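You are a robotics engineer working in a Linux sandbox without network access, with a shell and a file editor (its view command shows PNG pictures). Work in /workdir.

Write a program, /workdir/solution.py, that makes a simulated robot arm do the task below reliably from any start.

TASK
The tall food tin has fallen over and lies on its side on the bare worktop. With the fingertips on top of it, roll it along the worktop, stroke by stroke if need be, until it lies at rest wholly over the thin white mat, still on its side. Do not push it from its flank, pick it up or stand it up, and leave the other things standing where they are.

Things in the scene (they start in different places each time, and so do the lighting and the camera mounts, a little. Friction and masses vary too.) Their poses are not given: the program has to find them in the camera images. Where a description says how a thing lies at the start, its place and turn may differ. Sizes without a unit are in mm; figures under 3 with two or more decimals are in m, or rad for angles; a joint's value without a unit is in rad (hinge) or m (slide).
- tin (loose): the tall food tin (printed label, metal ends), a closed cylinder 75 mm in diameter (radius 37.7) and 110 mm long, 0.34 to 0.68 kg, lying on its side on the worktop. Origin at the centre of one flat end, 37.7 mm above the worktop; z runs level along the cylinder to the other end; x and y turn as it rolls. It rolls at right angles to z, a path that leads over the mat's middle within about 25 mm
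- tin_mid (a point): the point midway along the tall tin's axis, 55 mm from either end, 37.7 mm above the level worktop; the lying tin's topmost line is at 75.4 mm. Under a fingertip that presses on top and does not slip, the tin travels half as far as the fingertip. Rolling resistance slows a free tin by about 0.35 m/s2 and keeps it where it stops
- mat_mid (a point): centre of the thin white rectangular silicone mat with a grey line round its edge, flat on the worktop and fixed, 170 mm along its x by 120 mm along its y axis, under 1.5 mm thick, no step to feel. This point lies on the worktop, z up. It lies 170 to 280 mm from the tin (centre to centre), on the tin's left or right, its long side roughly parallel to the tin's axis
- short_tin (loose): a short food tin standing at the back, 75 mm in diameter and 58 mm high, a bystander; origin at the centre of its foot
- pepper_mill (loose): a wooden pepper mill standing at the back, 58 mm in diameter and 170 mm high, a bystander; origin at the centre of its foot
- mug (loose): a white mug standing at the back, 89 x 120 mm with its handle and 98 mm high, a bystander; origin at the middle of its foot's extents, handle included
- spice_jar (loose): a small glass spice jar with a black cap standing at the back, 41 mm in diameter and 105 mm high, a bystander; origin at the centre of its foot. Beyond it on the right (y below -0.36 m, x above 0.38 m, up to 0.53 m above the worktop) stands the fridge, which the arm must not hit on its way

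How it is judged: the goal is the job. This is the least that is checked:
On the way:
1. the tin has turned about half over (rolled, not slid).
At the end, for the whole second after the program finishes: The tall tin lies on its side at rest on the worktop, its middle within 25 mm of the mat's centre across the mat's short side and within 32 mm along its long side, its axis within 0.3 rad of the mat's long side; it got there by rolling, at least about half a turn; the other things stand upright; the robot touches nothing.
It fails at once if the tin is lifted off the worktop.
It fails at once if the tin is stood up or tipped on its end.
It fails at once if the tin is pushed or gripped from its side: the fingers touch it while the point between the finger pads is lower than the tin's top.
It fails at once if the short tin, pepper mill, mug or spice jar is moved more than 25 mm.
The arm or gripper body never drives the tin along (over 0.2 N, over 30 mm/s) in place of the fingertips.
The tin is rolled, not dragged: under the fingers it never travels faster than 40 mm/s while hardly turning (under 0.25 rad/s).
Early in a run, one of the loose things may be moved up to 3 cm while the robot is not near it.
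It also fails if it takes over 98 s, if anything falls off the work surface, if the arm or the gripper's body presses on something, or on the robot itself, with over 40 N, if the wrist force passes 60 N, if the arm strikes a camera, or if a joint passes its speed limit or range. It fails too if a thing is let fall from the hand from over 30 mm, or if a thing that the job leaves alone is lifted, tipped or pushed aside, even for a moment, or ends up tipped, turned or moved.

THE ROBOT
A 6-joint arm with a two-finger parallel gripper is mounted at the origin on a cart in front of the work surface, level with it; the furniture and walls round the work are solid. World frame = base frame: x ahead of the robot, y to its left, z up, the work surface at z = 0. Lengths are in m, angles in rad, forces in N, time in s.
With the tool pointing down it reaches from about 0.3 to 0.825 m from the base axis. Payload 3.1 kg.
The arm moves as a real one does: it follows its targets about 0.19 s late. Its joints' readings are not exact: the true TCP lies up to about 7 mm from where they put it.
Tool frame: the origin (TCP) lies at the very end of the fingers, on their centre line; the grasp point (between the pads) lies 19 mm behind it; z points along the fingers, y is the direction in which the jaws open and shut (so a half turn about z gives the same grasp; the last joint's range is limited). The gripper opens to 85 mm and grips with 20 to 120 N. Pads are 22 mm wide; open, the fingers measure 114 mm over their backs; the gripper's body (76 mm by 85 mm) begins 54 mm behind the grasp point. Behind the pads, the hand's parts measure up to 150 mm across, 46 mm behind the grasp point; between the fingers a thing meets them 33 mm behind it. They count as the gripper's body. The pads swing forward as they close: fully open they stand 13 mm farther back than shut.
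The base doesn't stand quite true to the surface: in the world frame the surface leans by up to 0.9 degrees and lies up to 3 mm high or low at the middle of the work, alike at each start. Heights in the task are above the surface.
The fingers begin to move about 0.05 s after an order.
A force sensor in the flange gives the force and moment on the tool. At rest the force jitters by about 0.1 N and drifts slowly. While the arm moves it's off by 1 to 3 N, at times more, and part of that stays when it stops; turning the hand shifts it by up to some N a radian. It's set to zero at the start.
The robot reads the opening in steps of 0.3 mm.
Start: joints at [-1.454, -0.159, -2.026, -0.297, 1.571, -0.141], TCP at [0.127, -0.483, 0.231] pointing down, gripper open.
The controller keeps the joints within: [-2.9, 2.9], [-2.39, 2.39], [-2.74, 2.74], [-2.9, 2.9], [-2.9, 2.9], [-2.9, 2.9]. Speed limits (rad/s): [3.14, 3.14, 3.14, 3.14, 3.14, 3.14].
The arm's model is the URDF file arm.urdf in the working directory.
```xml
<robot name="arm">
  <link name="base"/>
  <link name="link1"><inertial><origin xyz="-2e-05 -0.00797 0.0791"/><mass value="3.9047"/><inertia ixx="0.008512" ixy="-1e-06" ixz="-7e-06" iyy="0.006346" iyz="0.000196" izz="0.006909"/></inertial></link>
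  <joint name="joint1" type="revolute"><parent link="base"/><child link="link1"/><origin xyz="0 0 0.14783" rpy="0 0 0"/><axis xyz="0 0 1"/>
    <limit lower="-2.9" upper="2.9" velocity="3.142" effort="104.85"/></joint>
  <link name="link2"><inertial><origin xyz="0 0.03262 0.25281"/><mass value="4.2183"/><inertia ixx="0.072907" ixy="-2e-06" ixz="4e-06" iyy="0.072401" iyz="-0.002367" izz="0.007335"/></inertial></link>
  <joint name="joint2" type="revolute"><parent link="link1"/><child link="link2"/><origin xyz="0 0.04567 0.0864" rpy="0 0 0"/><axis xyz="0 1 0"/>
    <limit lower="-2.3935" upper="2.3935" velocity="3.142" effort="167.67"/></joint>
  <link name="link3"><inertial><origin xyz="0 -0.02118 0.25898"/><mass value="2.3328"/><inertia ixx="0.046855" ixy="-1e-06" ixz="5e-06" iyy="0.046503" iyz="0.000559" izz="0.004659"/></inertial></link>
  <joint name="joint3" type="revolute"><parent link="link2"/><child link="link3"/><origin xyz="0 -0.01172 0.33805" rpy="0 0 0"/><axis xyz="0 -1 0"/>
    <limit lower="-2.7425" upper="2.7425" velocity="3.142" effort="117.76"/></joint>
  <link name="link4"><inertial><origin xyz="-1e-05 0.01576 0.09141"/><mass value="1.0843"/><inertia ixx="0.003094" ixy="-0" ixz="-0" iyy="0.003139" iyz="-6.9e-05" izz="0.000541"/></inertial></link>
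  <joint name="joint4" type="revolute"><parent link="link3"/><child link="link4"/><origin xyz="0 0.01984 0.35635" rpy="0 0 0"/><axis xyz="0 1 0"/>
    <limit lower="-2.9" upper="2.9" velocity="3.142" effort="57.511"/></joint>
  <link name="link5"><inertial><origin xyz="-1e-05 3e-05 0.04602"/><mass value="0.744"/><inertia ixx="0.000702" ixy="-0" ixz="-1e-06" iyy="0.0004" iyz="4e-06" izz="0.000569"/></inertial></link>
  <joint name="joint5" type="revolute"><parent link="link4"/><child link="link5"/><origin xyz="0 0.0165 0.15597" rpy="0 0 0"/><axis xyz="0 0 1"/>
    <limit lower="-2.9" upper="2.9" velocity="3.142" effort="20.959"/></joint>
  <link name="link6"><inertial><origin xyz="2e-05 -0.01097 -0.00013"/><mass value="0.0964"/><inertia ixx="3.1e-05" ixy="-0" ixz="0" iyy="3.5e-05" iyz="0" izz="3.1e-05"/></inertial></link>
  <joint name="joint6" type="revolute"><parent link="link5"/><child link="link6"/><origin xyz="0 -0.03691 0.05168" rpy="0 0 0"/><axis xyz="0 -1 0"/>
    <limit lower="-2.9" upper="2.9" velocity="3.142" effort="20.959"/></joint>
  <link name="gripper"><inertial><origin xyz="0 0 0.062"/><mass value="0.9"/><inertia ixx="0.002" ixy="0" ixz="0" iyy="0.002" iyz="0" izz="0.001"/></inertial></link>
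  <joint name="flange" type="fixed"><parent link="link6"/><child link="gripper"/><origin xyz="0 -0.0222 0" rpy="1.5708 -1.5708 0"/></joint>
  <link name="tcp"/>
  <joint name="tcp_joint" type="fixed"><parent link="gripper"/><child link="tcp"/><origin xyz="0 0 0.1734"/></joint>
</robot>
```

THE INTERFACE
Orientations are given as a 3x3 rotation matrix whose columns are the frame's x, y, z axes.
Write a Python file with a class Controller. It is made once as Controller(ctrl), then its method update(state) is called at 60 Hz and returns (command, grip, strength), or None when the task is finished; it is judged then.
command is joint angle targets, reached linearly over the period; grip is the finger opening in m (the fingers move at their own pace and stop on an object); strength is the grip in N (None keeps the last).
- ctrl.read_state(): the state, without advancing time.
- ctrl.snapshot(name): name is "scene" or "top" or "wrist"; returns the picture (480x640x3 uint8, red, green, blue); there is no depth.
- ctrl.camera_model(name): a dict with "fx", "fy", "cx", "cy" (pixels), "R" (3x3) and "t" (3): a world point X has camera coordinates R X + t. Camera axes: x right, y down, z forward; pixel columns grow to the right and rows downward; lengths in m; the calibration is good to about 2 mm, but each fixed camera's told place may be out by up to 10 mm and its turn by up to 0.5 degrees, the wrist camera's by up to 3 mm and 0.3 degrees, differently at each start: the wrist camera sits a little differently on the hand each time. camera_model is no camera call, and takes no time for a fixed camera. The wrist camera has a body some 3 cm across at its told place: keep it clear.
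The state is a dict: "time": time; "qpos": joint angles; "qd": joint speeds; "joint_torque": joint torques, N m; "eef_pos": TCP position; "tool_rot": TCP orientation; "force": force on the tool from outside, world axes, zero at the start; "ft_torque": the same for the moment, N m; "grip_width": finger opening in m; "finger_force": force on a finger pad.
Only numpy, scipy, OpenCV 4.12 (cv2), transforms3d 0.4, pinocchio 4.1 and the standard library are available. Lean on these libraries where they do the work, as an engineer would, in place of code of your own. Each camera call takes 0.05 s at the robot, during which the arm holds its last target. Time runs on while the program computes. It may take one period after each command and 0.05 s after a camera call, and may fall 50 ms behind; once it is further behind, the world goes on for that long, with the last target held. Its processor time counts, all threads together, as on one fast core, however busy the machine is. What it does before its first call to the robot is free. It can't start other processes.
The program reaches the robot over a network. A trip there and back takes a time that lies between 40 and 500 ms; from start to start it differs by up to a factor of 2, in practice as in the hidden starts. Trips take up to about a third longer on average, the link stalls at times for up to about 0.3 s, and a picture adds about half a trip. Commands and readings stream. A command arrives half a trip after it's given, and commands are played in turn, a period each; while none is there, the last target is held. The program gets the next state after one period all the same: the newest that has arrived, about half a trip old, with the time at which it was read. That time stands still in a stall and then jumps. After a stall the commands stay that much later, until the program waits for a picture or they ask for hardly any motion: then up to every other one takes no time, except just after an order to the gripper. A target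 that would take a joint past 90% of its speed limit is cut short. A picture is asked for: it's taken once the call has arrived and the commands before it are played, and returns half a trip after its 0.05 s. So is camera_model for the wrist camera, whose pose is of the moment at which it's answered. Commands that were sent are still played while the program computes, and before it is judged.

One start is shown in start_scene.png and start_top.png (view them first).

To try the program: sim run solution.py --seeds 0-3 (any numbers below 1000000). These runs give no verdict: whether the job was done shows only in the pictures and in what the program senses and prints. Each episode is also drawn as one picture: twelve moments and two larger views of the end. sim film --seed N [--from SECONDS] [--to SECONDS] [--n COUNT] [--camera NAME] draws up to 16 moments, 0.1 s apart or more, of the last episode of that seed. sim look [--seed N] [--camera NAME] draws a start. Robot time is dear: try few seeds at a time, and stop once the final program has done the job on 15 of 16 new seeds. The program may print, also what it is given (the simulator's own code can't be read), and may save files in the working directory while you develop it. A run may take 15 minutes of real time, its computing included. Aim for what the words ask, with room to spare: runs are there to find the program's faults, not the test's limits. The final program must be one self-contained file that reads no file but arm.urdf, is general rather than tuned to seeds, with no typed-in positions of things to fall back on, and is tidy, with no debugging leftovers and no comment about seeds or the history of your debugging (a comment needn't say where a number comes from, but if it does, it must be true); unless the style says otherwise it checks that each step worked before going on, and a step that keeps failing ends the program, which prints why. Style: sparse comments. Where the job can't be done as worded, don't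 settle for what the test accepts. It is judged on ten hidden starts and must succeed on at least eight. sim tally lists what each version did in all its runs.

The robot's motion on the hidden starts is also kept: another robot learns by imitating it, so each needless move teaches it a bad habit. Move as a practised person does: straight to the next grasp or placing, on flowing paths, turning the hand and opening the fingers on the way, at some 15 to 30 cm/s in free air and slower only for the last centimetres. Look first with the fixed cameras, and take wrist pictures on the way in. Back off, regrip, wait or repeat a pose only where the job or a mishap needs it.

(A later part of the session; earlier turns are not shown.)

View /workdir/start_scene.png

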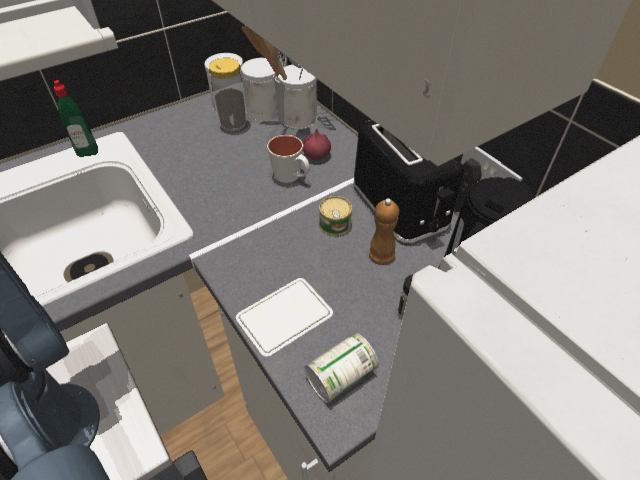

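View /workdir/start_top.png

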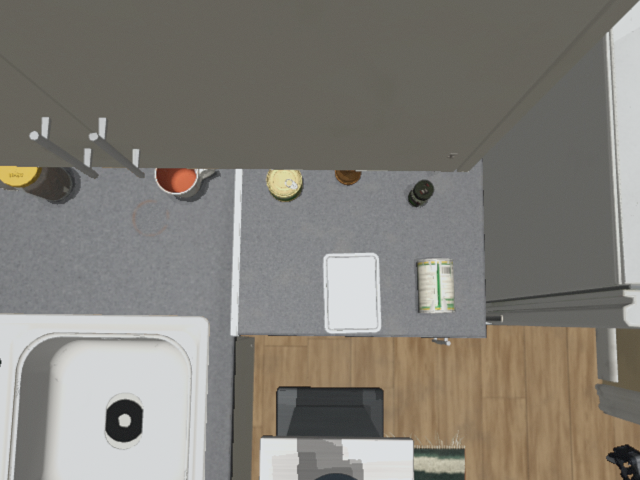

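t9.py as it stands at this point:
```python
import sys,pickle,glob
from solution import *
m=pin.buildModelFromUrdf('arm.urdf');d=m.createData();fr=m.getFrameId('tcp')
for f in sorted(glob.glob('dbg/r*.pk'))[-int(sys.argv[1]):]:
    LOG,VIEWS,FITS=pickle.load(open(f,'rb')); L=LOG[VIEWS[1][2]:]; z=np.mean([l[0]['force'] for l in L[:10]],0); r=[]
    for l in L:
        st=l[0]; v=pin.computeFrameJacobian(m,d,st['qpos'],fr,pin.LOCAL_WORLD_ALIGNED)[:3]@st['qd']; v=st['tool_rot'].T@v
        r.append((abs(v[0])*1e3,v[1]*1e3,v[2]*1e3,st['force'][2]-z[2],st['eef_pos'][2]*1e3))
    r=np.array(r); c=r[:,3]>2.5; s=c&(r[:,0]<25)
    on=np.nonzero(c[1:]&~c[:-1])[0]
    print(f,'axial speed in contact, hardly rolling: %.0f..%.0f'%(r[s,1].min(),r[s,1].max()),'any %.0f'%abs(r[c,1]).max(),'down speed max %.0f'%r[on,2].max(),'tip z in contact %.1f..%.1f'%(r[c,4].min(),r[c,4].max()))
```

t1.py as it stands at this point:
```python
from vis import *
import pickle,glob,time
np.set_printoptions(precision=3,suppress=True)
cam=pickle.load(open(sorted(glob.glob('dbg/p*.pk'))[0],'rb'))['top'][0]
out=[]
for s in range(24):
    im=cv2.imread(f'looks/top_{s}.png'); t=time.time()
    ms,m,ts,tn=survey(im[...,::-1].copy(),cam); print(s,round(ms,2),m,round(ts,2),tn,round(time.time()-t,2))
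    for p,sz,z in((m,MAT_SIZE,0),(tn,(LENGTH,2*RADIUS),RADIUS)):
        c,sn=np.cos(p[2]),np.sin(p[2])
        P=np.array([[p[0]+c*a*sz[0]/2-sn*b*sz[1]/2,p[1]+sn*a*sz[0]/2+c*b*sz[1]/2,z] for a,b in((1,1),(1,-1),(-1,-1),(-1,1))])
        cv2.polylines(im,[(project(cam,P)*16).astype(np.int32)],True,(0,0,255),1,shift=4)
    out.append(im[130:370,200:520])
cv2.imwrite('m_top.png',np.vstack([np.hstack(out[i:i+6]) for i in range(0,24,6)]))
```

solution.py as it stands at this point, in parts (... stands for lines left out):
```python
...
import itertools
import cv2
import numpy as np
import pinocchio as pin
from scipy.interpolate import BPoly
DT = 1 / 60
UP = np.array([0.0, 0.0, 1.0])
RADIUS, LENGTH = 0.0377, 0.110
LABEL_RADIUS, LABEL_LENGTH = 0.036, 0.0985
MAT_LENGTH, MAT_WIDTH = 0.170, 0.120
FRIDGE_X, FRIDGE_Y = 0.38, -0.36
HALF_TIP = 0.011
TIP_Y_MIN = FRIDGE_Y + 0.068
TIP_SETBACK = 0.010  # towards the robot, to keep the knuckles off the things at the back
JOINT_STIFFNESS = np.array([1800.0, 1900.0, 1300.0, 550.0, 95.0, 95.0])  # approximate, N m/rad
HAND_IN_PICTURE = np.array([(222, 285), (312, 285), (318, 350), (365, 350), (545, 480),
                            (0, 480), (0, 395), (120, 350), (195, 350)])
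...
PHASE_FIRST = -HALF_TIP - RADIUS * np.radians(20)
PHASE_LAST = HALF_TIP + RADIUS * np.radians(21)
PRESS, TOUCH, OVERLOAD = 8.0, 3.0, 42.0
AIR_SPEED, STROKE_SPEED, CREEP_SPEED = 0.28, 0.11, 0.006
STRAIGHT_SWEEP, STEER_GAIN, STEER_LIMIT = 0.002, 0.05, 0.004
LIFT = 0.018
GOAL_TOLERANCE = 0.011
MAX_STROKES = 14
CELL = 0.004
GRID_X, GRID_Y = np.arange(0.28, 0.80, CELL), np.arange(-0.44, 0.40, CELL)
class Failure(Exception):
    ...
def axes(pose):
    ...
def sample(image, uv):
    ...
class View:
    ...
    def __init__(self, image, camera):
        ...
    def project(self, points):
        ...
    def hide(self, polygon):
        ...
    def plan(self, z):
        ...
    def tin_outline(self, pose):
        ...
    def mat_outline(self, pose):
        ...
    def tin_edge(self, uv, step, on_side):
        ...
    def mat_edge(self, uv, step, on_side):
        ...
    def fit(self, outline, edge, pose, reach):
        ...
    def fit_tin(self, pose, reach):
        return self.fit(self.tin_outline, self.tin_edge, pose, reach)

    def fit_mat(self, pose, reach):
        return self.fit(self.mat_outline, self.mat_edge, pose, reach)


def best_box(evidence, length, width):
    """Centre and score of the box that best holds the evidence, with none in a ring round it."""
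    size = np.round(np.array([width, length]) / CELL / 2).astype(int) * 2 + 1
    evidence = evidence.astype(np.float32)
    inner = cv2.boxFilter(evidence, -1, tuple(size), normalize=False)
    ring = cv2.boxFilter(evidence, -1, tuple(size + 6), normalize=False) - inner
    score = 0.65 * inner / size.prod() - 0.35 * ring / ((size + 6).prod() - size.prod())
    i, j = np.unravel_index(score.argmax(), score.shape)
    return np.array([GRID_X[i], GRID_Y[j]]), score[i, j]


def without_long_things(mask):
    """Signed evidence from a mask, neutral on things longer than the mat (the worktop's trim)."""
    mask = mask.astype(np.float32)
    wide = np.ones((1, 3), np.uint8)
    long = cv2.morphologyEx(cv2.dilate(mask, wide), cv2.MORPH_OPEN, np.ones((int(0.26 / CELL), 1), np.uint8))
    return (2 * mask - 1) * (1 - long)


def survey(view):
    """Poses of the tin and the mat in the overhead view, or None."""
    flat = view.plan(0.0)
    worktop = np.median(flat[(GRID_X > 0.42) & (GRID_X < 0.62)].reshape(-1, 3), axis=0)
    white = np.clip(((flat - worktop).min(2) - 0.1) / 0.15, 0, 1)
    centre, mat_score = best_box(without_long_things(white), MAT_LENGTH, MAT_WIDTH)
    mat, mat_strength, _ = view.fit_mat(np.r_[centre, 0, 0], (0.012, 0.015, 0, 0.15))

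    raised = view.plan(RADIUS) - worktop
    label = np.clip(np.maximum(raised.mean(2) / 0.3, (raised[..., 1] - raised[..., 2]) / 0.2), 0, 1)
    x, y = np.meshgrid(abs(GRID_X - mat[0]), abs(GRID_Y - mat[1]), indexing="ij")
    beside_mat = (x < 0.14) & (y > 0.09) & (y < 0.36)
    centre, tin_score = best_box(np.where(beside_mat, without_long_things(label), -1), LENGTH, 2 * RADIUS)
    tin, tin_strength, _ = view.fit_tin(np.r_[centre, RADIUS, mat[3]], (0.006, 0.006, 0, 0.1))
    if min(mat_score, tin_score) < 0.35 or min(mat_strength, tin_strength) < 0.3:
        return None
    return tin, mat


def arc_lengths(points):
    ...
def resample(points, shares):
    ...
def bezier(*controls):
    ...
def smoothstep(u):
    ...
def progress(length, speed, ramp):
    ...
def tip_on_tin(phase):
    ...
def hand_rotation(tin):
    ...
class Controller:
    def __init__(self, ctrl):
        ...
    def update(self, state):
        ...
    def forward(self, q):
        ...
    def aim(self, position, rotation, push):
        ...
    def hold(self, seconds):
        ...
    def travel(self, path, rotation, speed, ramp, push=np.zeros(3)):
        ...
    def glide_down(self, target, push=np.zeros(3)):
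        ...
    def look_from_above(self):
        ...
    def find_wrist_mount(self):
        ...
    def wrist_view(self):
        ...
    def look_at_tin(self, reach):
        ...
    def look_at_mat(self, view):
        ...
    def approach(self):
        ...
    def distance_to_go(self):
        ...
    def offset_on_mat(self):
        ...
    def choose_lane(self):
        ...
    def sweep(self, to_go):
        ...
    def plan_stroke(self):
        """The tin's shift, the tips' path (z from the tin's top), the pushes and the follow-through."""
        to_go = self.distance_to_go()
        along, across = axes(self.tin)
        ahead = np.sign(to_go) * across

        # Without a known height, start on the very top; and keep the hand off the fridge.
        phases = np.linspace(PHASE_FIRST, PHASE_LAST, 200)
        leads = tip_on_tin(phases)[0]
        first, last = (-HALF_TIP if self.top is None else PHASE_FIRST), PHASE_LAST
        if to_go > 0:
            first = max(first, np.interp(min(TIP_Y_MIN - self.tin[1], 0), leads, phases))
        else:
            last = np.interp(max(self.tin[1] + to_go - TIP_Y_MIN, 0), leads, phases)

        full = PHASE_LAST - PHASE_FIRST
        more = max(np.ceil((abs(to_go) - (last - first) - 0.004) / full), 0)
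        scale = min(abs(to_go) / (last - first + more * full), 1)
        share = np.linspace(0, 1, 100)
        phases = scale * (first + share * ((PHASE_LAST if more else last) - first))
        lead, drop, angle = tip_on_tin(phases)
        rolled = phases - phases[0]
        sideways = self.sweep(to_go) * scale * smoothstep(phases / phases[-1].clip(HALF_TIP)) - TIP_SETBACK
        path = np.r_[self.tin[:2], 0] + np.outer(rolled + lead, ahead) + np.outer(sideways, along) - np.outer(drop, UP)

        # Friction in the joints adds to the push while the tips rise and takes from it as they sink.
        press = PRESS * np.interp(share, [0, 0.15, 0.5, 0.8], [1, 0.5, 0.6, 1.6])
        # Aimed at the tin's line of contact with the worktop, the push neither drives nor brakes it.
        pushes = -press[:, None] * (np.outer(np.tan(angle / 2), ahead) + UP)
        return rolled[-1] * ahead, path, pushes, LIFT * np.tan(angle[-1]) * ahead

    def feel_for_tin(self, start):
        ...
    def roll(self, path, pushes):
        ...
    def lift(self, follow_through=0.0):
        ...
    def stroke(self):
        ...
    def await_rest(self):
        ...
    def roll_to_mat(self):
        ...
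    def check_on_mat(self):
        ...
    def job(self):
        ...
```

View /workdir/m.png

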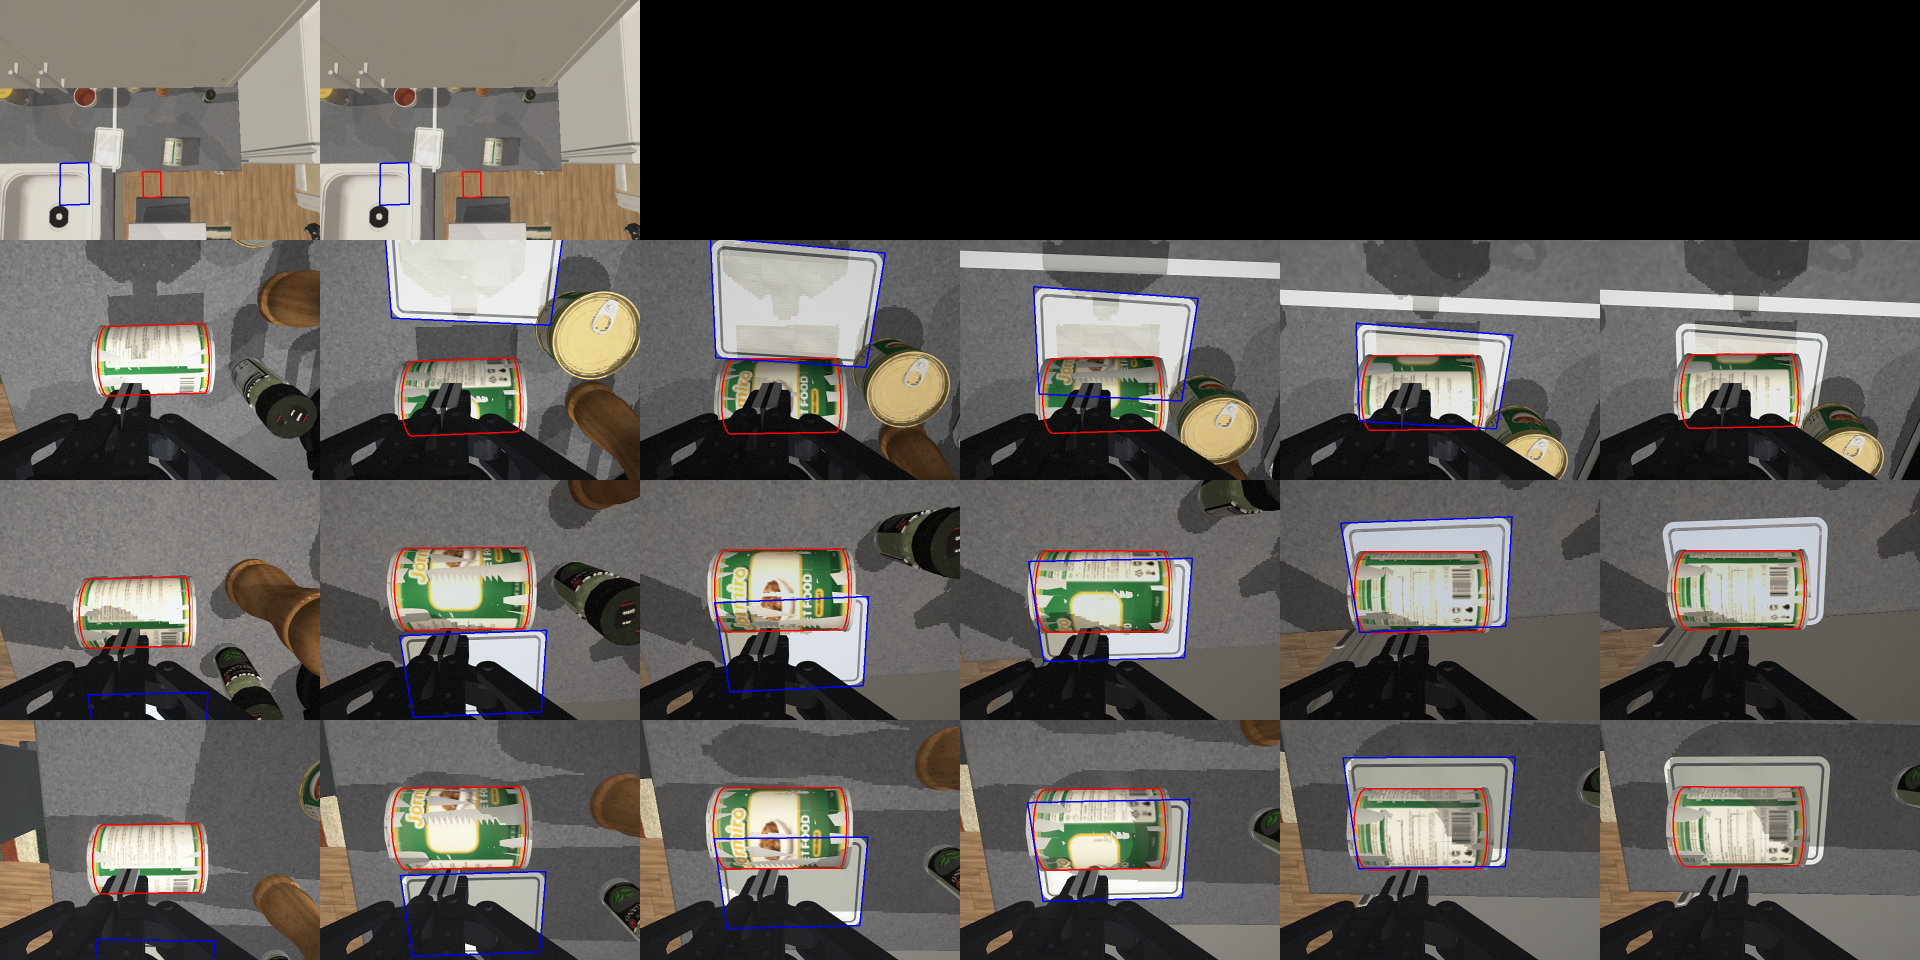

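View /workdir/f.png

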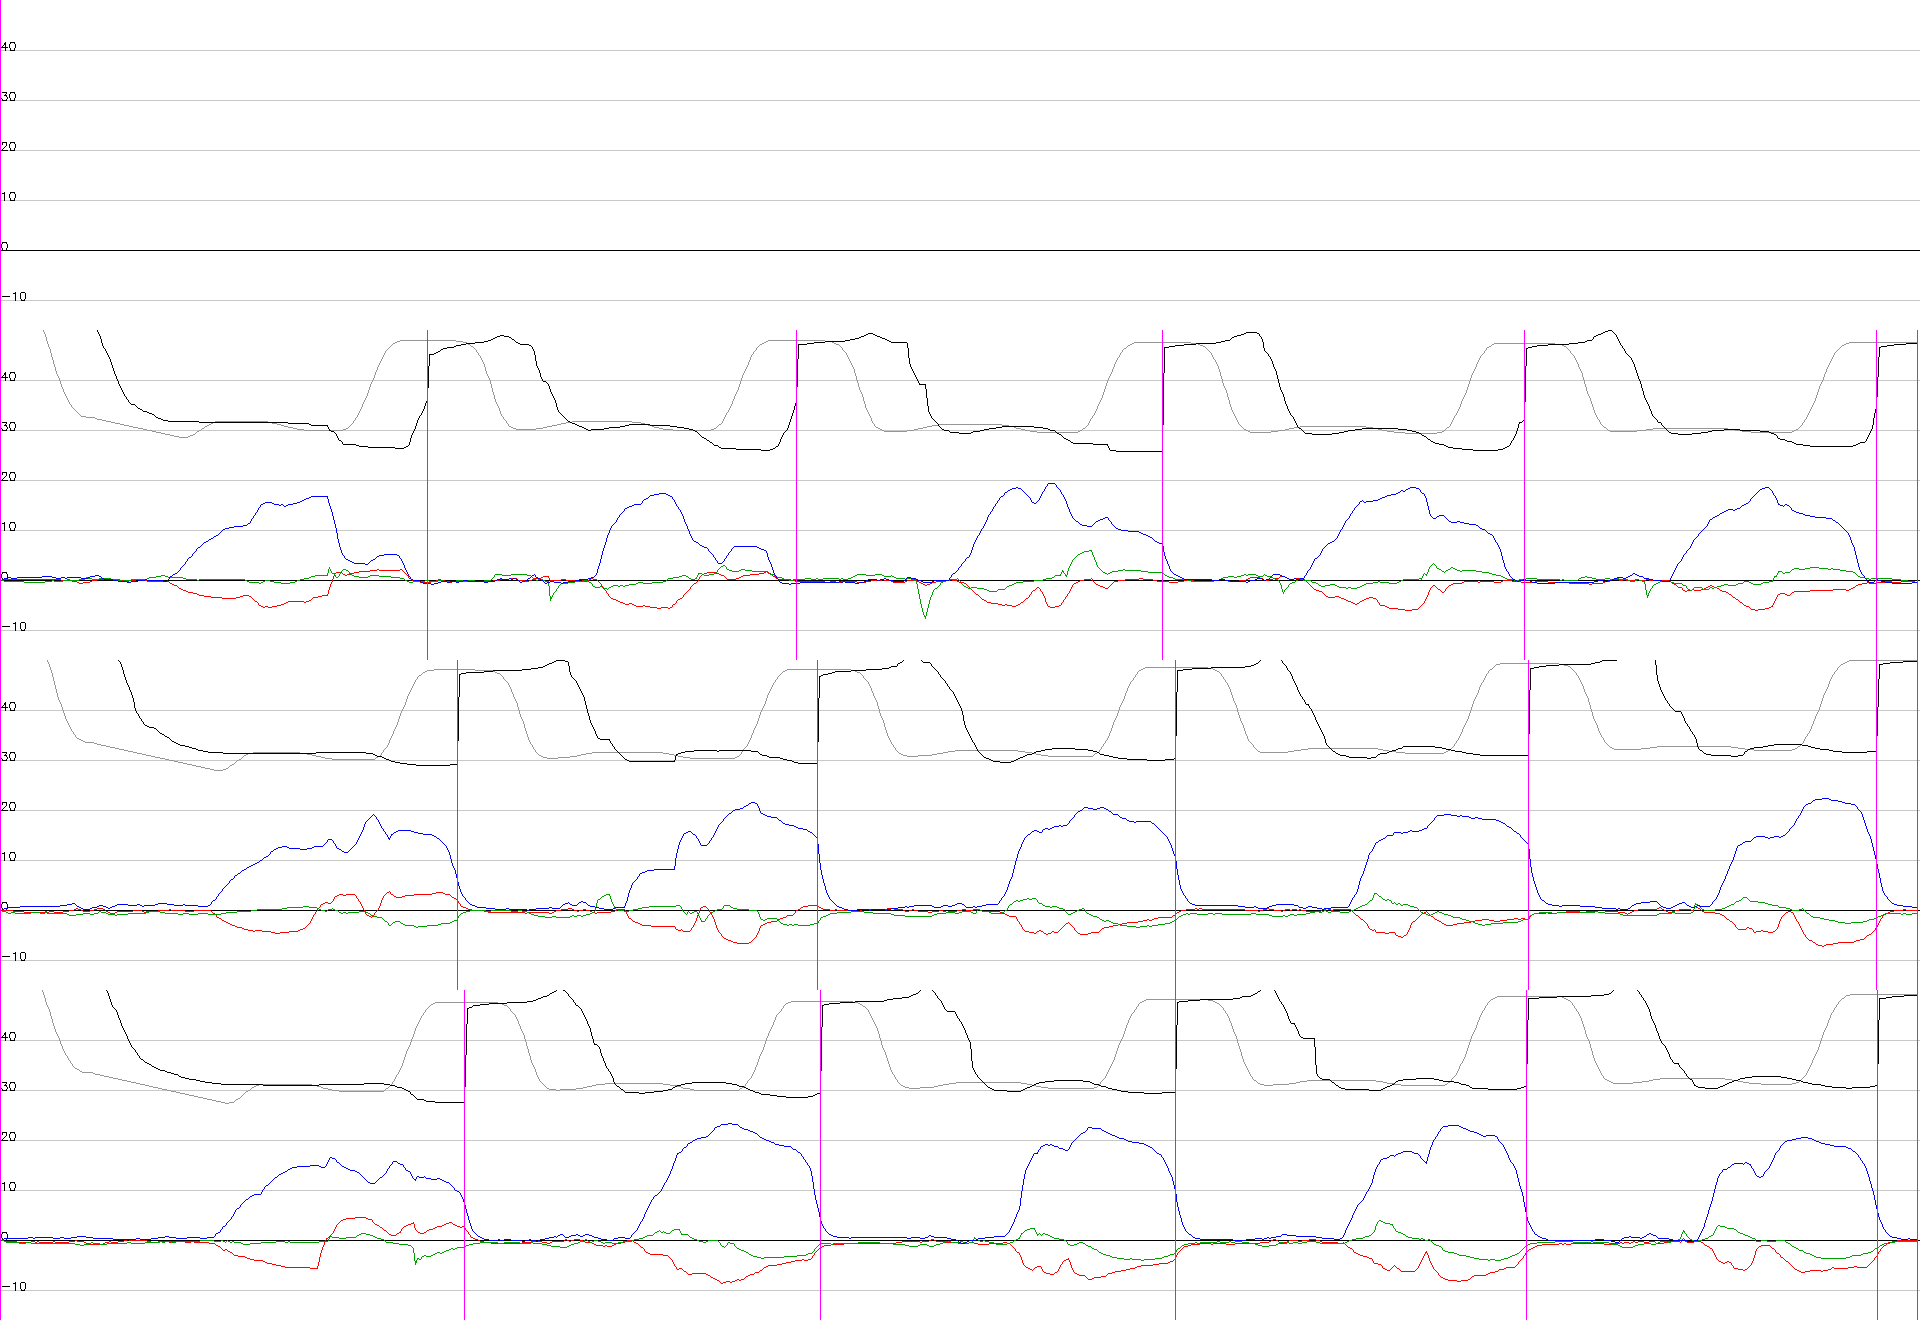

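```bash
cd /workdir; python - <<'E'
s=open('solution.py').read()
def rep(a,b):
    global s
    assert s.count(a)==1,a
    s=s.replace(a,b)
i=s.index("def best_box"); j=s.index("def without_long")
s=s[:i]+'''def best_boxes(evidence, length, width):
    """Centres and scores, best first, of boxes that hold the evidence with none in a ring round them."""
    size = np.round(np.array([width, length]) / CELL / 2).astype(int) * 2 + 1
    evidence = evidence.astype(np.float32)
    inner, outer = (cv2.boxFilter(evidence, -1, tuple(s), normalize=False, borderType=cv2.BORDER_CONSTANT)
                    for s in (size, size + 6))
    score = 0.65 * inner / size.prod() - 0.35 * (outer - inner) / ((size + 6).prod() - size.prod())
    while True:
        i, j = np.unravel_index(score.argmax(), score.shape)
        yield np.array([GRID_X[i], GRID_Y[j]]), score[i, j]
        cv2.circle(score, (int(j), int(i)), int(size.min()), -1, -1)


'''+s[j:]
rep('''    centre, mat_score = best_box(without_long_things(white), MAT_LENGTH, MAT_WIDTH)
    mat, mat_strength, _ = view.fit_mat(np.r_[centre, 0, 0], (0.012, 0.015, 0, 0.15))
''','''    boxes = itertools.islice(best_boxes(without_long_things(white), MAT_LENGTH, MAT_WIDTH), 3)
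    mats = [(score, *view.fit_mat(np.r_[centre, 0, 0], (0.012, 0.015, 0, 0.15))) for centre, score in boxes]
    mat_score, mat, mat_strength, _ = max(mats, key=lambda found: found[0] * found[2])
''')
rep('''    centre, tin_score = best_box(np.where(beside_mat, without_long_things(label), -1), LENGTH, 2 * RADIUS)
''','''    centre, tin_score = next(best_boxes(np.where(beside_mat, without_long_things(label), -1), LENGTH, 2 * RADIUS))
''')
rep("(last - first) - 0.004)","(last - first) - 0.008)")
open('solution.py','w').write(s)
E
cat > t11.py <<'E'
from solution import *
import solution,pickle,glob
np.set_printoptions(precision=3,suppress=True,linewidth=160)
cam=pickle.load(open(sorted(glob.glob('dbg/p*.pk'))[0],'rb'))['top'][0]
ob=best_boxes; of=View.fit; rec=[]
def bb(*a):
    for c,s in ob(*a): rec.append(s); yield c,s
def fit(s,*a):
    r=of(s,*a); rec.append(r[1]); return r
solution.best_boxes=bb; View.fit=fit
cases=[(f[-9:],*pickle.load(open(f,'rb'))[1][0][:2]) for f in sorted(glob.glob('dbg/r*.pk'))]
for s in range(84):
    im=cv2.imread(f'looks/top_{s}.png')[...,::-1].copy()
    for d in ((0,0,0),(.03,.03,0),(-.03,-.03,0)): cases.append((f'{s}{d}',im,{**cam,'t':cam['t']-cam['R']@np.array(d)}))
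R=[]
for n,im,c in cases:
    rec.clear(); r=survey(View(im,c)); p=np.sort(np.array(rec[0:6:2])*rec[1:6:2])[::-1]
    if r is None: print('none',n,np.array(rec)); continue
    R.append([p[0],p[1],p[0]-p[1],rec[6],rec[7],np.linalg.norm((r[0]-r[1])[:2]),abs(r[0][3]-r[1][3])])
R=np.array(R); print(len(R),'best, second, margin, tin box, tin edge, distance, skew'); print(R.min(0)); print(R.max(0))
E
python t11.py; python t9.py 3; cat solution.py
```

```text
none 6(-0.03, -0.03, 0) [0.926 0.568 0.532 0.256 0.006 0.124 0.69  0.072]
270 best, second, margin, tin box, tin edge, distance, skew
[0.316 0.029 0.2   0.574 0.557 0.169 0.   ]
[0.722 0.205 0.669 0.833 0.728 0.282 0.044]
dbg/r17992204183.pk axial speed in contact, hardly rolling: -7..7 any 15 down speed max 22 tip z in contact 75.7..81.7
dbg/r17992204194.pk axial speed in contact, hardly rolling: -9..16 any 27 down speed max 21 tip z in contact 78.9..83.1
dbg/r17992204254.pk axial speed in contact, hardly rolling: -7..9 any 41 down speed max 10 tip z in contact 77.4..82.7
"""Roll the fallen tin onto the mat with strokes of the shut fingertips.

Poses of the tin and the mat are [x, y, z, yaw]: the middle and the heading of the long axis.
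"""
import itertools

import cv2
import numpy as np
import pinocchio as pin
from scipy.interpolate import BPoly

DT = 1 / 60
UP = np.array([0.0, 0.0, 1.0])

RADIUS, LENGTH = 0.0377, 0.110
LABEL_RADIUS, LABEL_LENGTH = 0.036, 0.0985
MAT_LENGTH, MAT_WIDTH = 0.170, 0.120
FRIDGE_X, FRIDGE_Y = 0.38, -0.36

HALF_TIP = 0.011
TIP_Y_MIN = FRIDGE_Y + 0.068
TIP_SETBACK = 0.010  # towards the robot, to keep the knuckles off the things at the back
JOINT_STIFFNESS = np.array([1800.0, 1900.0, 1300.0, 550.0, 95.0, 95.0])  # approximate, N m/rad
HAND_IN_PICTURE = np.array([(222, 285), (312, 285), (318, 350), (365, 350), (545, 480),
                            (0, 480), (0, 395), (120, 350), (195, 350)])

# A stroke's phase is the tin's travel from where the fingertips are centred on it.
# Much further round from the top than this, the push makes the tin skid.
PHASE_FIRST = -HALF_TIP - RADIUS * np.radians(20)
PHASE_LAST = HALF_TIP + RADIUS * np.radians(21)
PRESS, TOUCH, OVERLOAD = 8.0, 3.0, 42.0
AIR_SPEED, STROKE_SPEED, CREEP_SPEED = 0.28, 0.11, 0.006
STRAIGHT_SWEEP, STEER_GAIN, STEER_LIMIT = 0.002, 0.05, 0.004
LIFT = 0.018
GOAL_TOLERANCE = 0.011
MAX_STROKES = 14

CELL = 0.004
GRID_X, GRID_Y = np.arange(0.28, 0.80, CELL), np.arange(-0.44, 0.40, CELL)


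class Failure(Exception):
    pass


def axes(pose):
    """Level unit vectors along and across a pose's long axis."""
    c, s = np.cos(pose[3]), np.sin(pose[3])
    return np.array([c, s, 0.0]), np.array([-s, c, 0.0])


def sample(image, uv):
    return cv2.remap(image, uv.astype(np.float32), None, cv2.INTER_LINEAR,
                     borderMode=cv2.BORDER_REPLICATE)


class View:
    """A picture with its camera, in which outlines of known shapes are fitted."""

    def __init__(self, image, camera):
        self.camera = camera
        self.R, self.t = np.asarray(camera["R"]), np.asarray(camera["t"])
        self.eye = -self.R.T @ self.t
        self.colour = np.log(cv2.GaussianBlur(image.astype(np.float32), (0, 0), 0.8) + 15)
        self.brightness = self.colour @ np.full(3, 1 / 3, np.float32)
        line = 2 * int(0.0025 * camera["fx"] / self.eye[2]) + 3
        self.unlined = cv2.morphologyEx(self.brightness, cv2.MORPH_CLOSE, np.ones((line, line), np.uint8))
        # The label is yellower than the worktop, in light and in shadow. Channel 0 marks its strong
        # colours, channel 1 also its pale parts, which differ from the mat only by their print.
        self.yellowness = cv2.blur(self.colour[..., 1] - self.colour[..., 2], (3, 3))
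        tint = self.yellowness - float(np.percentile(self.yellowness[::8, ::8], 40))
        printed = np.clip(cv2.blur(self.unlined - self.brightness, (31, 3)) / 0.04 - 0.2, 0, 1)
        self.label = np.clip(np.dstack([tint - 0.10, tint - 0.10 + 0.07 * printed]) / 0.06, 0, 1)
        self.near_label = cv2.dilate(self.label, np.ones((7, 15), np.uint8))
        self.visible = np.zeros(image.shape[:2], np.float32)
        self.visible[4:-4, 4:-4] = 1

    def project(self, points):
        p, c = points @ self.R.T + self.t, self.camera
        return p[..., :2] / p[..., 2:] * [c["fx"], c["fy"]] + [c["cx"], c["cy"]]

    def hide(self, polygon):
        polygon = np.round(polygon).astype(np.int32)
        cv2.fillPoly(self.visible, [polygon], 0)
        cv2.polylines(self.visible, [polygon], True, 0, 5)

    def plan(self, z):
        """Log colours on the level grid at height z."""
        x, y = np.meshgrid(GRID_X, GRID_Y, indexing="ij")
        return sample(self.colour, self.project(np.dstack([x, y, np.full_like(x, z)])))

    def tin_outline(self, pose):
        along, across = axes(pose)
        turn = np.linspace(0, 2 * np.pi, 60, endpoint=False)[:, None]
        rim = LABEL_RADIUS * (np.cos(turn) * across + np.sin(turn) * UP)
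        rims = pose[:3] + np.vstack([rim - LABEL_LENGTH / 2 * along, rim + LABEL_LENGTH / 2 * along])
        return rims[cv2.convexHull(self.project(rims).astype(np.float32), returnPoints=False).ravel()]

    def mat_outline(self, pose):
        corners = np.array([(1, 1), (1, -1), (-1, -1), (-1, 1)]) * [MAT_LENGTH / 2, MAT_WIDTH / 2]
        return pose[:3] + corners @ np.array(axes(pose))

    def tin_edge(self, uv, step, on_side):
        inside, outside = uv - step, uv + step
        contrast = np.abs(sample(self.brightness, inside) - sample(self.brightness, outside))
        tint = np.maximum(sample(self.yellowness, inside) - sample(self.yellowness, outside), 0)
        match = (0.35 + 0.65 * sample(self.near_label, inside)) * (1 - 0.7 * sample(self.label, outside + step))
        return np.tanh(contrast / 0.6 + tint / 0.12) * np.where(on_side, match[..., 1], match[..., 0])

    def mat_edge(self, uv, step, on_side):
        contrast = sample(self.unlined, uv - step) - sample(self.unlined, uv + step)
        return np.tanh(np.maximum(contrast, 0) / 0.45)

    def fit(self, outline, edge, pose, reach):
        """Coarse-to-fine search within reach (along, across, up, yaw) of pose.

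        Returns the pose, the mean edge strength on its visible outline and the visible share.
        """
        guess, cell = pose, np.array([0.003, 0.003, 0.004, 0.05])
        slack = np.maximum(reach, cell * 1.5) / 2
        for _ in range(4):
            polygon = outline(pose)
            closed = np.vstack([polygon, polygon[:1]])
            points = resample(closed, np.linspace(0, 1, 100, endpoint=False))
            uv = self.project(points)
            normal = (np.roll(uv, -1, 0) - np.roll(uv, 1, 0)) @ [[0, 1], [-1, 0]]
            normal /= np.linalg.norm(normal, axis=1, keepdims=True)
            normal *= np.sign(np.sum(normal * (uv - uv.mean(0))))
            pixels = self.camera["fx"] / np.linalg.norm(pose[:3] - self.eye)
            step = normal * max(1.3, 0.7 * cell[0] * pixels)

            counts = np.round(np.asarray(reach) / cell).astype(int)
            moves = np.array(list(itertools.product(*[range(-n, n + 1) for n in counts]))) * cell
            shifts = moves[:, :3] @ np.array([*axes(pose), UP])
            moved = points + shifts[:, None] + moves[:, 3, None, None] * np.cross(UP, points - pose[:3])
            uv = self.project(moved)
            seen = sample(self.visible, uv)
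            strength = edge(uv, step, abs(np.gradient(points, axis=0) @ axes(pose)[0]) > 0.002)
            poses = pose + np.c_[shifts, moves[:, 3]]
            best = np.argmax(((strength - 0.4) * seen).sum(1) - (((poses - guess) / slack) ** 2).sum(1) / 2)
            pose = poses[best]
            cell = cell / 2
            reach = cell * [3, 3, 2, 2]
        return pose, strength[best] @ seen[best] / max(seen[best].sum(), 1), seen[best].mean()

    def fit_tin(self, pose, reach):
        return self.fit(self.tin_outline, self.tin_edge, pose, reach)

    def fit_mat(self, pose, reach):
        return self.fit(self.mat_outline, self.mat_edge, pose, reach)


def best_boxes(evidence, length, width):
    """Centres and scores, best first, of boxes that hold the evidence with none in a ring round them."""
    size = np.round(np.array([width, length]) / CELL / 2).astype(int) * 2 + 1
    evidence = evidence.astype(np.float32)
    inner, outer = (cv2.boxFilter(evidence, -1, tuple(s), normalize=False, borderType=cv2.BORDER_CONSTANT)
                    for s in (size, size + 6))
    score = 0.65 * inner / size.prod() - 0.35 * (outer - inner) / ((size + 6).prod() - size.prod())
    while True:
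        i, j = np.unravel_index(score.argmax(), score.shape)
        yield np.array([GRID_X[i], GRID_Y[j]]), score[i, j]
        cv2.circle(score, (int(j), int(i)), int(size.min()), -1, -1)


def without_long_things(mask):
    """Signed evidence from a mask, neutral on things longer than the mat (the worktop's trim)."""
    mask = mask.astype(np.float32)
    wide = np.ones((1, 3), np.uint8)
    long = cv2.morphologyEx(cv2.dilate(mask, wide), cv2.MORPH_OPEN, np.ones((int(0.26 / CELL), 1), np.uint8))
    return (2 * mask - 1) * (1 - long)


def survey(view):
    """Poses of the tin and the mat in the overhead view, or None."""
    flat = view.plan(0.0)
    worktop = np.median(flat[(GRID_X > 0.42) & (GRID_X < 0.62)].reshape(-1, 3), axis=0)
    white = np.clip(((flat - worktop).min(2) - 0.1) / 0.15, 0, 1)
    boxes = itertools.islice(best_boxes(without_long_things(white), MAT_LENGTH, MAT_WIDTH), 3)
    mats = [(score, *view.fit_mat(np.r_[centre, 0, 0], (0.012, 0.015, 0, 0.15))) for centre, score in boxes]
    mat_score, mat, mat_strength, _ = max(mats, key=lambda found: found[0] * found[2])

    raised = view.plan(RADIUS) - worktop
    label = np.clip(np.maximum(raised.mean(2) / 0.3, (raised[..., 1] - raised[..., 2]) / 0.2), 0, 1)
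    x, y = np.meshgrid(abs(GRID_X - mat[0]), abs(GRID_Y - mat[1]), indexing="ij")
    beside_mat = (x < 0.14) & (y > 0.09) & (y < 0.36)
    centre, tin_score = next(best_boxes(np.where(beside_mat, without_long_things(label), -1), LENGTH, 2 * RADIUS))
    tin, tin_strength, _ = view.fit_tin(np.r_[centre, RADIUS, mat[3]], (0.006, 0.006, 0, 0.1))
    if min(mat_score, tin_score) < 0.35 or min(mat_strength, tin_strength) < 0.3:
        return None
    return tin, mat


def arc_lengths(points):
    return np.r_[0, np.cumsum(np.linalg.norm(np.diff(points, axis=0), axis=1))]


def resample(points, shares):
    """Points at the given shares of a polyline's length."""
    s = arc_lengths(points)
    return np.column_stack([np.interp(shares * s[-1], s, column) for column in points.T])


def bezier(*controls):
    return BPoly(np.array(controls)[:, None], [0, 1])(np.linspace(0, 1, 200))


def smoothstep(u):
    u = np.clip(u, 0, 1)
    return u * u * (3 - 2 * u)


def progress(length, speed, ramp):
    """Share of a path done at each period, with smooth speed ramps at both ends."""
    duration = max(length / speed, ramp) + ramp
    t = np.arange(DT / 2, duration, DT)
    done = np.cumsum(smoothstep(t / ramp) * smoothstep((duration - t) / ramp))
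    return done / done[-1]


def tip_on_tin(phase):
    """The fingertips' lead over the tin's axis, their drop below its top, and the contact's angle.

    The tin first rolls along the flat of the tips; beyond it, their edge turns with the tin.
    """
    flat = np.clip(phase, -HALF_TIP, HALF_TIP)
    angle = (phase - flat) / RADIUS
    return flat + RADIUS * np.sin(angle), RADIUS * (1 - np.cos(angle)), angle


def hand_rotation(tin):
    """Pointing down, jaws along the tin's axis, the camera on the side away from the fridge."""
    along, across = axes(tin)
    return np.column_stack([across, along, -UP])


class Controller:
    def __init__(self, ctrl):
        self.model = pin.buildModelFromUrdf("arm.urdf")
        self.data = self.model.createData()
        self.tcp = self.model.getFrameId("tcp")
        self.ctrl = ctrl
        self.state = ctrl.read_state()
        self.q = self.command = np.array(self.state["qpos"])
        self.position = np.array(self.state["eef_pos"])
        self.rotation = np.array(self.state["tool_rot"])
        self.push = np.zeros(3)
        self.force = self.zero = np.zeros(3)
        self.tin = self.mat = self.top = self.lane = None
        self.mat_support = 0.0
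        self.steps = self.job()

    def update(self, state):
        self.state = state
        self.force = self.force + 0.3 * (state["force"] - self.zero - self.force)
        try:
            return next(self.steps), 0.0, 40.0
        except StopIteration:
            return None

    def forward(self, q):
        pin.forwardKinematics(self.model, self.data, q)
        return pin.updateFramePlacement(self.model, self.data, self.tcp)

    def aim(self, position, rotation, push):
        """Joint targets for a pose, offset so that the springy joints exert push when blocked."""
        for _ in range(3):
            jacobian = pin.computeFrameJacobian(self.model, self.data, self.q, self.tcp, pin.LOCAL_WORLD_ALIGNED)
            now = self.forward(self.q)
            error = np.r_[position - now.translation, pin.log3(rotation @ now.rotation.T)]
            self.q = self.q + np.linalg.solve(jacobian, error)
        self.position, self.rotation, self.push = position, rotation, push
        self.command = self.q + jacobian[:3].T @ push / JOINT_STIFFNESS
        return self.command

    def hold(self, seconds):
        for _ in range(round(seconds / DT)):
            yield self.command

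    def travel(self, path, rotation, speed, ramp, push=np.zeros(3)):
        """Follow a path, turning on the way, easing off the old push and ending with the new."""
        start, old_push = self.rotation, self.push
        turn = pin.log3(rotation @ start.T)
        if turn[2] < -2:
            turn *= 1 - 2 * np.pi / np.linalg.norm(turn)  # the way that joint 6 has room for
        shares = progress(arc_lengths(path)[-1], speed, ramp)
        for u, point in zip(shares, resample(path, shares)):
            yield self.aim(point, pin.exp3(u * turn) @ start,
                           old_push * smoothstep(1 - 3 * u) + push * smoothstep(8 * u - 7))

    def glide_down(self, target, push=np.zeros(3)):
        """Cross above the tin's top and come straight down on target."""
        above = np.r_[target[:2], self.position[2]]
        path = bezier(self.position, (self.position + above) / 2, above, target)
        yield from self.travel(path, hand_rotation(self.tin), 0.17, 0.35, push)

    def look_from_above(self):
        for _ in range(3):
            found = survey(View(self.ctrl.snapshot("top"), self.ctrl.camera_model("top")))
            if found:
                self.tin, self.mat = found
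                return
        raise Failure("the tin and the mat were not found in the overhead picture")

    def find_wrist_mount(self):
        self.lens = self.ctrl.camera_model("wrist")
        camera = pin.SE3(np.array(self.lens["R"]), np.array(self.lens["t"]))
        self.mount = camera * pin.SE3(self.rotation, self.position)

    def wrist_view(self):
        asked = self.state["time"]
        image = self.ctrl.snapshot("wrist")
        self.state = self.ctrl.read_state()
        # The state that comes with a picture is a little younger than it.
        age = np.clip((self.state["time"] - asked - 0.05) / 3, 0, 0.2)
        camera = self.mount * self.forward(self.state["qpos"] - age * self.state["qd"]).inverse()
        view = View(image, {**self.lens, "R": camera.rotation, "t": camera.translation})
        view.hide(HAND_IN_PICTURE)
        return view

    def look_at_tin(self, reach):
        """Update the tin's pose from a wrist picture, and return that view."""
        for _ in range(3):
            view = self.wrist_view()
            tin, strength, seen = view.fit_tin(self.tin, reach)
            if strength > 0.45 and seen > 0.4:
                self.tin = tin
                return view
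            reach = (0.045, 0.07, 0.004, 0.1)
        raise Failure("the tin was not found in the wrist picture")

    def look_at_mat(self, view):
        """Update the mat's pose if enough of its outline shows beside the tin."""
        view.hide(view.project(view.tin_outline(self.tin)))
        guess = np.r_[self.mat[:2], self.tin[2] - RADIUS, self.mat[3]]
        mat, strength, seen = view.fit_mat(guess, (0.036, 0.036, 0, 0))
        if strength > 0.5 and strength * seen > max(0.22, 0.8 * self.mat_support):
            self.mat, self.mat_support = mat, max(strength * seen, self.mat_support)

    def approach(self):
        """Swing in round the fridge's corner and come down to just above the tin."""
        hover = np.r_[self.tin[:2], 2 * RADIUS + 0.038] - TIP_SETBACK * axes(self.tin)[0]
        past_fridge = np.array([FRIDGE_X - 0.12 + 0.12 * max(hover[1], 0), FRIDGE_Y + 0.13, self.position[2]])
        run_in = np.array([min(hover[0] - 0.08, FRIDGE_X + 0.2 * hover[1]),
                           max(hover[1] - 0.08, FRIDGE_Y + 0.26), self.position[2]])
        path = bezier(self.position, past_fridge, run_in, hover + 0.08 * UP, hover + 0.06 * UP, hover)
        yield from self.travel(path, hand_rotation(self.tin), AIR_SPEED, 0.6)
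        yield from self.hold(0.25)

    def distance_to_go(self):
        """Signed rolling distance to the mat's long centre line."""
        across = axes(self.mat)[1]
        return (self.mat[:3] - self.tin[:3]) @ across / (axes(self.tin)[1] @ across)

    def offset_on_mat(self):
        """The tin's middle along and across the mat, from its centre."""
        return np.array(axes(self.mat)) @ (self.tin[:3] - self.mat[:3])

    def choose_lane(self):
        """Where along the mat to arrive: near its centre, but veering little towards the things at the back."""
        straight = self.offset_on_mat()[0] + self.distance_to_go() * np.sin(self.mat[3] - self.tin[3])
        self.lane = np.clip(straight - 0.004, -0.012, 0.004)

    def sweep(self, to_go):
        """How far the leading fingertips swing along the tin's axis, to steer it into its lane."""
        wanted = np.clip((self.lane - self.offset_on_mat()[0]) / max(abs(to_go), 0.15), -0.12, 0.12)
        heading = np.sign(to_go) * (self.mat[3] - self.tin[3])
        return STRAIGHT_SWEEP + np.clip(STEER_GAIN * (wanted - heading), -STEER_LIMIT, STEER_LIMIT)

    def plan_stroke(self):
        """The tin's shift, the tips' path (z from the tin's top), the pushes and the follow-through."""
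        to_go = self.distance_to_go()
        along, across = axes(self.tin)
        ahead = np.sign(to_go) * across

        # Without a known height, start on the very top; and keep the hand off the fridge.
        phases = np.linspace(PHASE_FIRST, PHASE_LAST, 200)
        leads = tip_on_tin(phases)[0]
        first, last = (-HALF_TIP if self.top is None else PHASE_FIRST), PHASE_LAST
        if to_go > 0:
            first = max(first, np.interp(min(TIP_Y_MIN - self.tin[1], 0), leads, phases))
        else:
            last = np.interp(max(self.tin[1] + to_go - TIP_Y_MIN, 0), leads, phases)

        full = PHASE_LAST - PHASE_FIRST
        more = max(np.ceil((abs(to_go) - (last - first) - 0.008) / full), 0)
        scale = min(abs(to_go) / (last - first + more * full), 1)
        share = np.linspace(0, 1, 100)
        phases = scale * (first + share * ((PHASE_LAST if more else last) - first))
        lead, drop, angle = tip_on_tin(phases)
        rolled = phases - phases[0]
        sideways = self.sweep(to_go) * scale * smoothstep(phases / phases[-1].clip(HALF_TIP)) - TIP_SETBACK
        path = np.r_[self.tin[:2], 0] + np.outer(rolled + lead, ahead) + np.outer(sideways, along) - np.outer(drop, UP)

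        # Friction in the joints adds to the push while the tips rise and takes from it as they sink.
        press = PRESS * np.interp(share, [0, 0.15, 0.5, 0.8], [1, 0.5, 0.6, 1.6])
        # Aimed at the tin's line of contact with the worktop, the push neither drives nor brakes it.
        pushes = -press[:, None] * (np.outer(np.tan(angle / 2), ahead) + UP)
        return rolled[-1] * ahead, path, pushes, LIFT * np.tan(angle[-1]) * ahead

    def feel_for_tin(self, start):
        """Come down on the tin by touch and learn the height of its top."""
        expected = start + (self.tin[2] + RADIUS) * UP
        yield from self.glide_down(expected)
        while self.force[2] < TOUCH:
            if self.position[2] < expected[2] - 0.016:
                raise Failure("the fingertips did not meet the tin")
            yield self.aim(self.position - CREEP_SPEED * DT * UP, self.rotation, self.push)
        self.top = self.state["eef_pos"][2] - start[2]

    def roll(self, path, pushes):
        """Roll the tin along path and bring it to rest there; return the share of the path done."""
        lengths = arc_lengths(path)
        shares = np.r_[progress(lengths[-1], STROKE_SPEED, 0.4), np.ones(round(0.15 / DT))]
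        offset, old_push = self.position - path[0], self.push
        heights = []
        for i, (share, point) in enumerate(zip(shares, resample(path, shares))):
            if np.linalg.norm(self.force) > OVERLOAD:
                break
            if min(self.force[2], self.state["force"][2] - self.zero[2]) > TOUCH:
                heights.append(self.state["eef_pos"][2])
            blend = smoothstep(i * DT / 0.25)
            push = pushes[np.searchsorted(lengths, share * lengths[-1])]
            yield self.aim(point + (1 - blend) * offset, self.rotation, old_push + blend * (push - old_push))
        if heights:
            self.top = np.clip(np.percentile(heights, 92), self.top - 0.001, self.top + 0.002)
        return share

    def lift(self, follow_through=0.0):
        """Rise from the shoulder alone, so that no other joint's lag flicks the tin."""
        raised = self.forward(self.q - np.eye(6)[1] * LIFT / np.hypot(*self.position[:2]))
        path = np.array([self.position, raised.translation + follow_through])
        yield from self.travel(path, raised.rotation, 0.15, 0.25)

    def stroke(self):
        """One stroke and a look at the result; return whether the tin came along."""
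        shift, path, pushes, follow_through = self.plan_stroke()
        if self.top is None:
            yield from self.feel_for_tin(path[0])
        else:
            yield from self.glide_down(path[0] + self.top * UP, pushes[0])
        done = yield from self.roll(path + self.top * UP, pushes)
        yield from self.lift(follow_through)
        yield from self.hold(0.15)
        before = self.tin
        self.tin = before + np.r_[done * shift, 0]
        self.look_at_mat(self.look_at_tin((0.009, 0.06, 0, 0.05)))
        return (self.tin[:3] - before[:3]) @ shift > 0.4 * shift @ shift

    def await_rest(self):
        """Watch the tin until it no longer moves."""
        for _ in range(8):
            before = self.tin
            yield from self.hold(0.3)
            self.look_at_tin((0.003, 0.024, 0, 0))
            if abs((self.tin - before)[:3] @ axes(before)[1]) < 0.002:
                return
        raise Failure("the tin does not come to rest")

    def roll_to_mat(self):
        self.find_wrist_mount()
        self.look_from_above()
        yield from self.approach()
        self.zero, self.force = self.force, np.zeros(3)
        overhead = self.tin
        view = self.look_at_tin((0.045, 0.045, 0.008, 0))
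        # A small disagreement is the overhead camera's error, shared by the mat; a large one is the tin's own.
        disagreement = (self.tin - overhead)[:2]
        if np.linalg.norm(disagreement) < 0.02:
            self.mat[:2] += disagreement
        self.look_at_mat(view)
        self.choose_lane()

        misses = 0
        for _ in range(MAX_STROKES):
            if (yield from self.stroke()):
                misses = 0
            else:
                misses, self.top = misses + 1, None
            if abs(self.distance_to_go()) < GOAL_TOLERANCE:
                yield from self.await_rest()
                if abs(self.distance_to_go()) < GOAL_TOLERANCE + 0.003:
                    return
            if misses == 3:
                raise Failure("the tin does not roll under the fingertips")
        raise Failure("the tin has not reached the mat")

    def check_on_mat(self):
        along, across = self.offset_on_mat()
        skew = self.tin[3] - self.mat[3]
        where = f"{along * 1e3:.0f} mm along, {across * 1e3:.0f} mm across and {skew:.2f} rad from the mat's middle"
        half_size = abs(pin.exp3(skew * UP)[:2, :2]) @ [LENGTH / 2, RADIUS]
        if np.any(np.abs([along, across]) + half_size > [MAT_LENGTH / 2, MAT_WIDTH / 2]):
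            raise Failure(f"the tin overhangs the mat, {where}")
        print(f"The tin rests {where}.")

    def job(self):
        try:
            yield from self.roll_to_mat()
            self.check_on_mat()
        except Failure as failure:
            print(f"Stopped: {failure}.")
            if self.position[2] < 2 * RADIUS + LIFT:
                yield from self.lift()
```

```bash
cd /workdir; python - <<'E'
s=open('solution.py').read()
def rep(a,b):
    global s
    assert s.count(a)==1,a
    s=s.replace(a,b)
i=s.index("def survey"); j=s.index("def arc_lengths")
s=s[:i]+'''def best_match(boxes, fit):
    """The pose fitted to the most convincing of the best few boxes, or None."""
    best, least = None, 0.22
    for centre, score in itertools.islice(boxes, 3):
        pose, strength, _ = fit(centre)
        if score * strength > least:
            best, least = pose, score * strength
    return best


def survey(view):
    """Poses of the tin and the mat in the overhead view, or None."""
    flat = view.plan(0.0)
    worktop = np.median(flat[(GRID_X > 0.42) & (GRID_X < 0.62)].reshape(-1, 3), axis=0)
    white = np.clip(((flat - worktop).min(2) - 0.1) / 0.15, 0, 1)
    mat = best_match(best_boxes(without_long_things(white), MAT_LENGTH, MAT_WIDTH),
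                     lambda centre: view.fit_mat(np.r_[centre, 0, 0], (0.012, 0.015, 0, 0.15)))
    if mat is None:
        return None

    raised = view.plan(RADIUS) - worktop
    label = np.clip(np.maximum(raised.mean(2) / 0.3, (raised[..., 1] - raised[..., 2]) / 0.2), 0, 1)
    x, y = np.meshgrid(abs(GRID_X - mat[0]), abs(GRID_Y - mat[1]), indexing="ij")
    wood = raised[..., 0] - raised[..., 1] > 0.15
    possible = (x < 0.14) & (y > 0.09) & (y < 0.36) & ~wood
    tin = best_match(best_boxes(np.where(possible, without_long_things(label), -1), LENGTH, 2 * RADIUS),
                     lambda centre: view.fit_tin(np.r_[centre, RADIUS, mat[3]], (0.006, 0.006, 0, 0.1)))
    return None if tin is None else (tin, mat)


'''+s[j:]
rep("        self.zero, self.force = self.force, np.zeros(3)\n","")
rep('''        expected = start + (self.tin[2] + RADIUS) * UP
''','''        self.zero, self.force = np.array(self.state["force"]), np.zeros(3)
        expected = start + (self.tin[2] + RADIUS) * UP
''')
rep("TIP_SETBACK = 0.010 ","TIP_SETBACK = 0.010 ")
rep("HAND_IN_PICTURE = ","HAND_IN_PICTURE = ")
rep("(0, 480), (0, 395), (120, 350), (195, 350)])","(0, 480), (0, 395), (120, 350), (195, 350)])  # wrist camera, pixels")
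rep("PRESS, TOUCH, OVERLOAD = 8.0, 3.0, 42.0","PRESS, TOUCH, OVERLOAD = 8.0, 3.0, 38.0  # N")
open('solution.py','w').write(s)
E
python - <<'E'
t=open('/workdir/t11.py').read()
t=t[:t.index('R=[]')]+'''R=[]
for n,im,c in cases:
    rec.clear(); r=survey(View(im,c))
    if r is None: print('none',n,np.array(rec)); continue
    p=np.sort(np.array(rec[0:6:2])*rec[1:6:2])[::-1]; q=np.sort(np.array(rec[6:12:2])*rec[7:12:2])[::-1]
    R.append([p[0],p[1],q[0],q[1],np.linalg.norm((r[0]-r[1])[:2]),abs(r[0][3]-r[1][3])])
R=np.array(R); print(len(R),'mat best, second, tin best, second, distance, skew'); print(R.min(0)); print(R.max(0))
View.fit=of; E=[]
for f in sorted(glob.glob('dbg/r*.pk')):
    LOG,VIEWS,FITS=pickle.load(open(f,'rb'))
    for i,n,p0,reach,(p,a,b) in FITS:
        if i==1 and n[0]=='t' and b<1:
            v=View(*VIEWS[1][:2]); v.hide(HAND_IN_PICTURE); ref=v.fit_tin(p0,reach)[0]
            for d in ((.04,0,.08),(-.04,0,-.08),(0,.04,-.08),(0,-.04,.08),(.03,-.03,0)):
                E.append(abs(v.fit_tin(np.r_[ref[:2]+d[:2],RADIUS,ref[3]+d[2]],reach)[0]-ref)*1e3)
print('displaced',len(E),np.max(E,0),np.percentile(E,90,axis=0))
'''
open('/workdir/t11.py','w').write(t)
E
cd /workdir; python t11.py
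```

```text
271 mat best, second, tin best, second, distance, skew
[ 0.316  0.029  0.383 -0.008  0.169  0.   ]
[0.722 0.205 0.576 0.168 0.282 0.044]
displaced 90 [ 0.387  0.349  1.    11.25 ] [0.275 0.238 0.5   5.   ]
```

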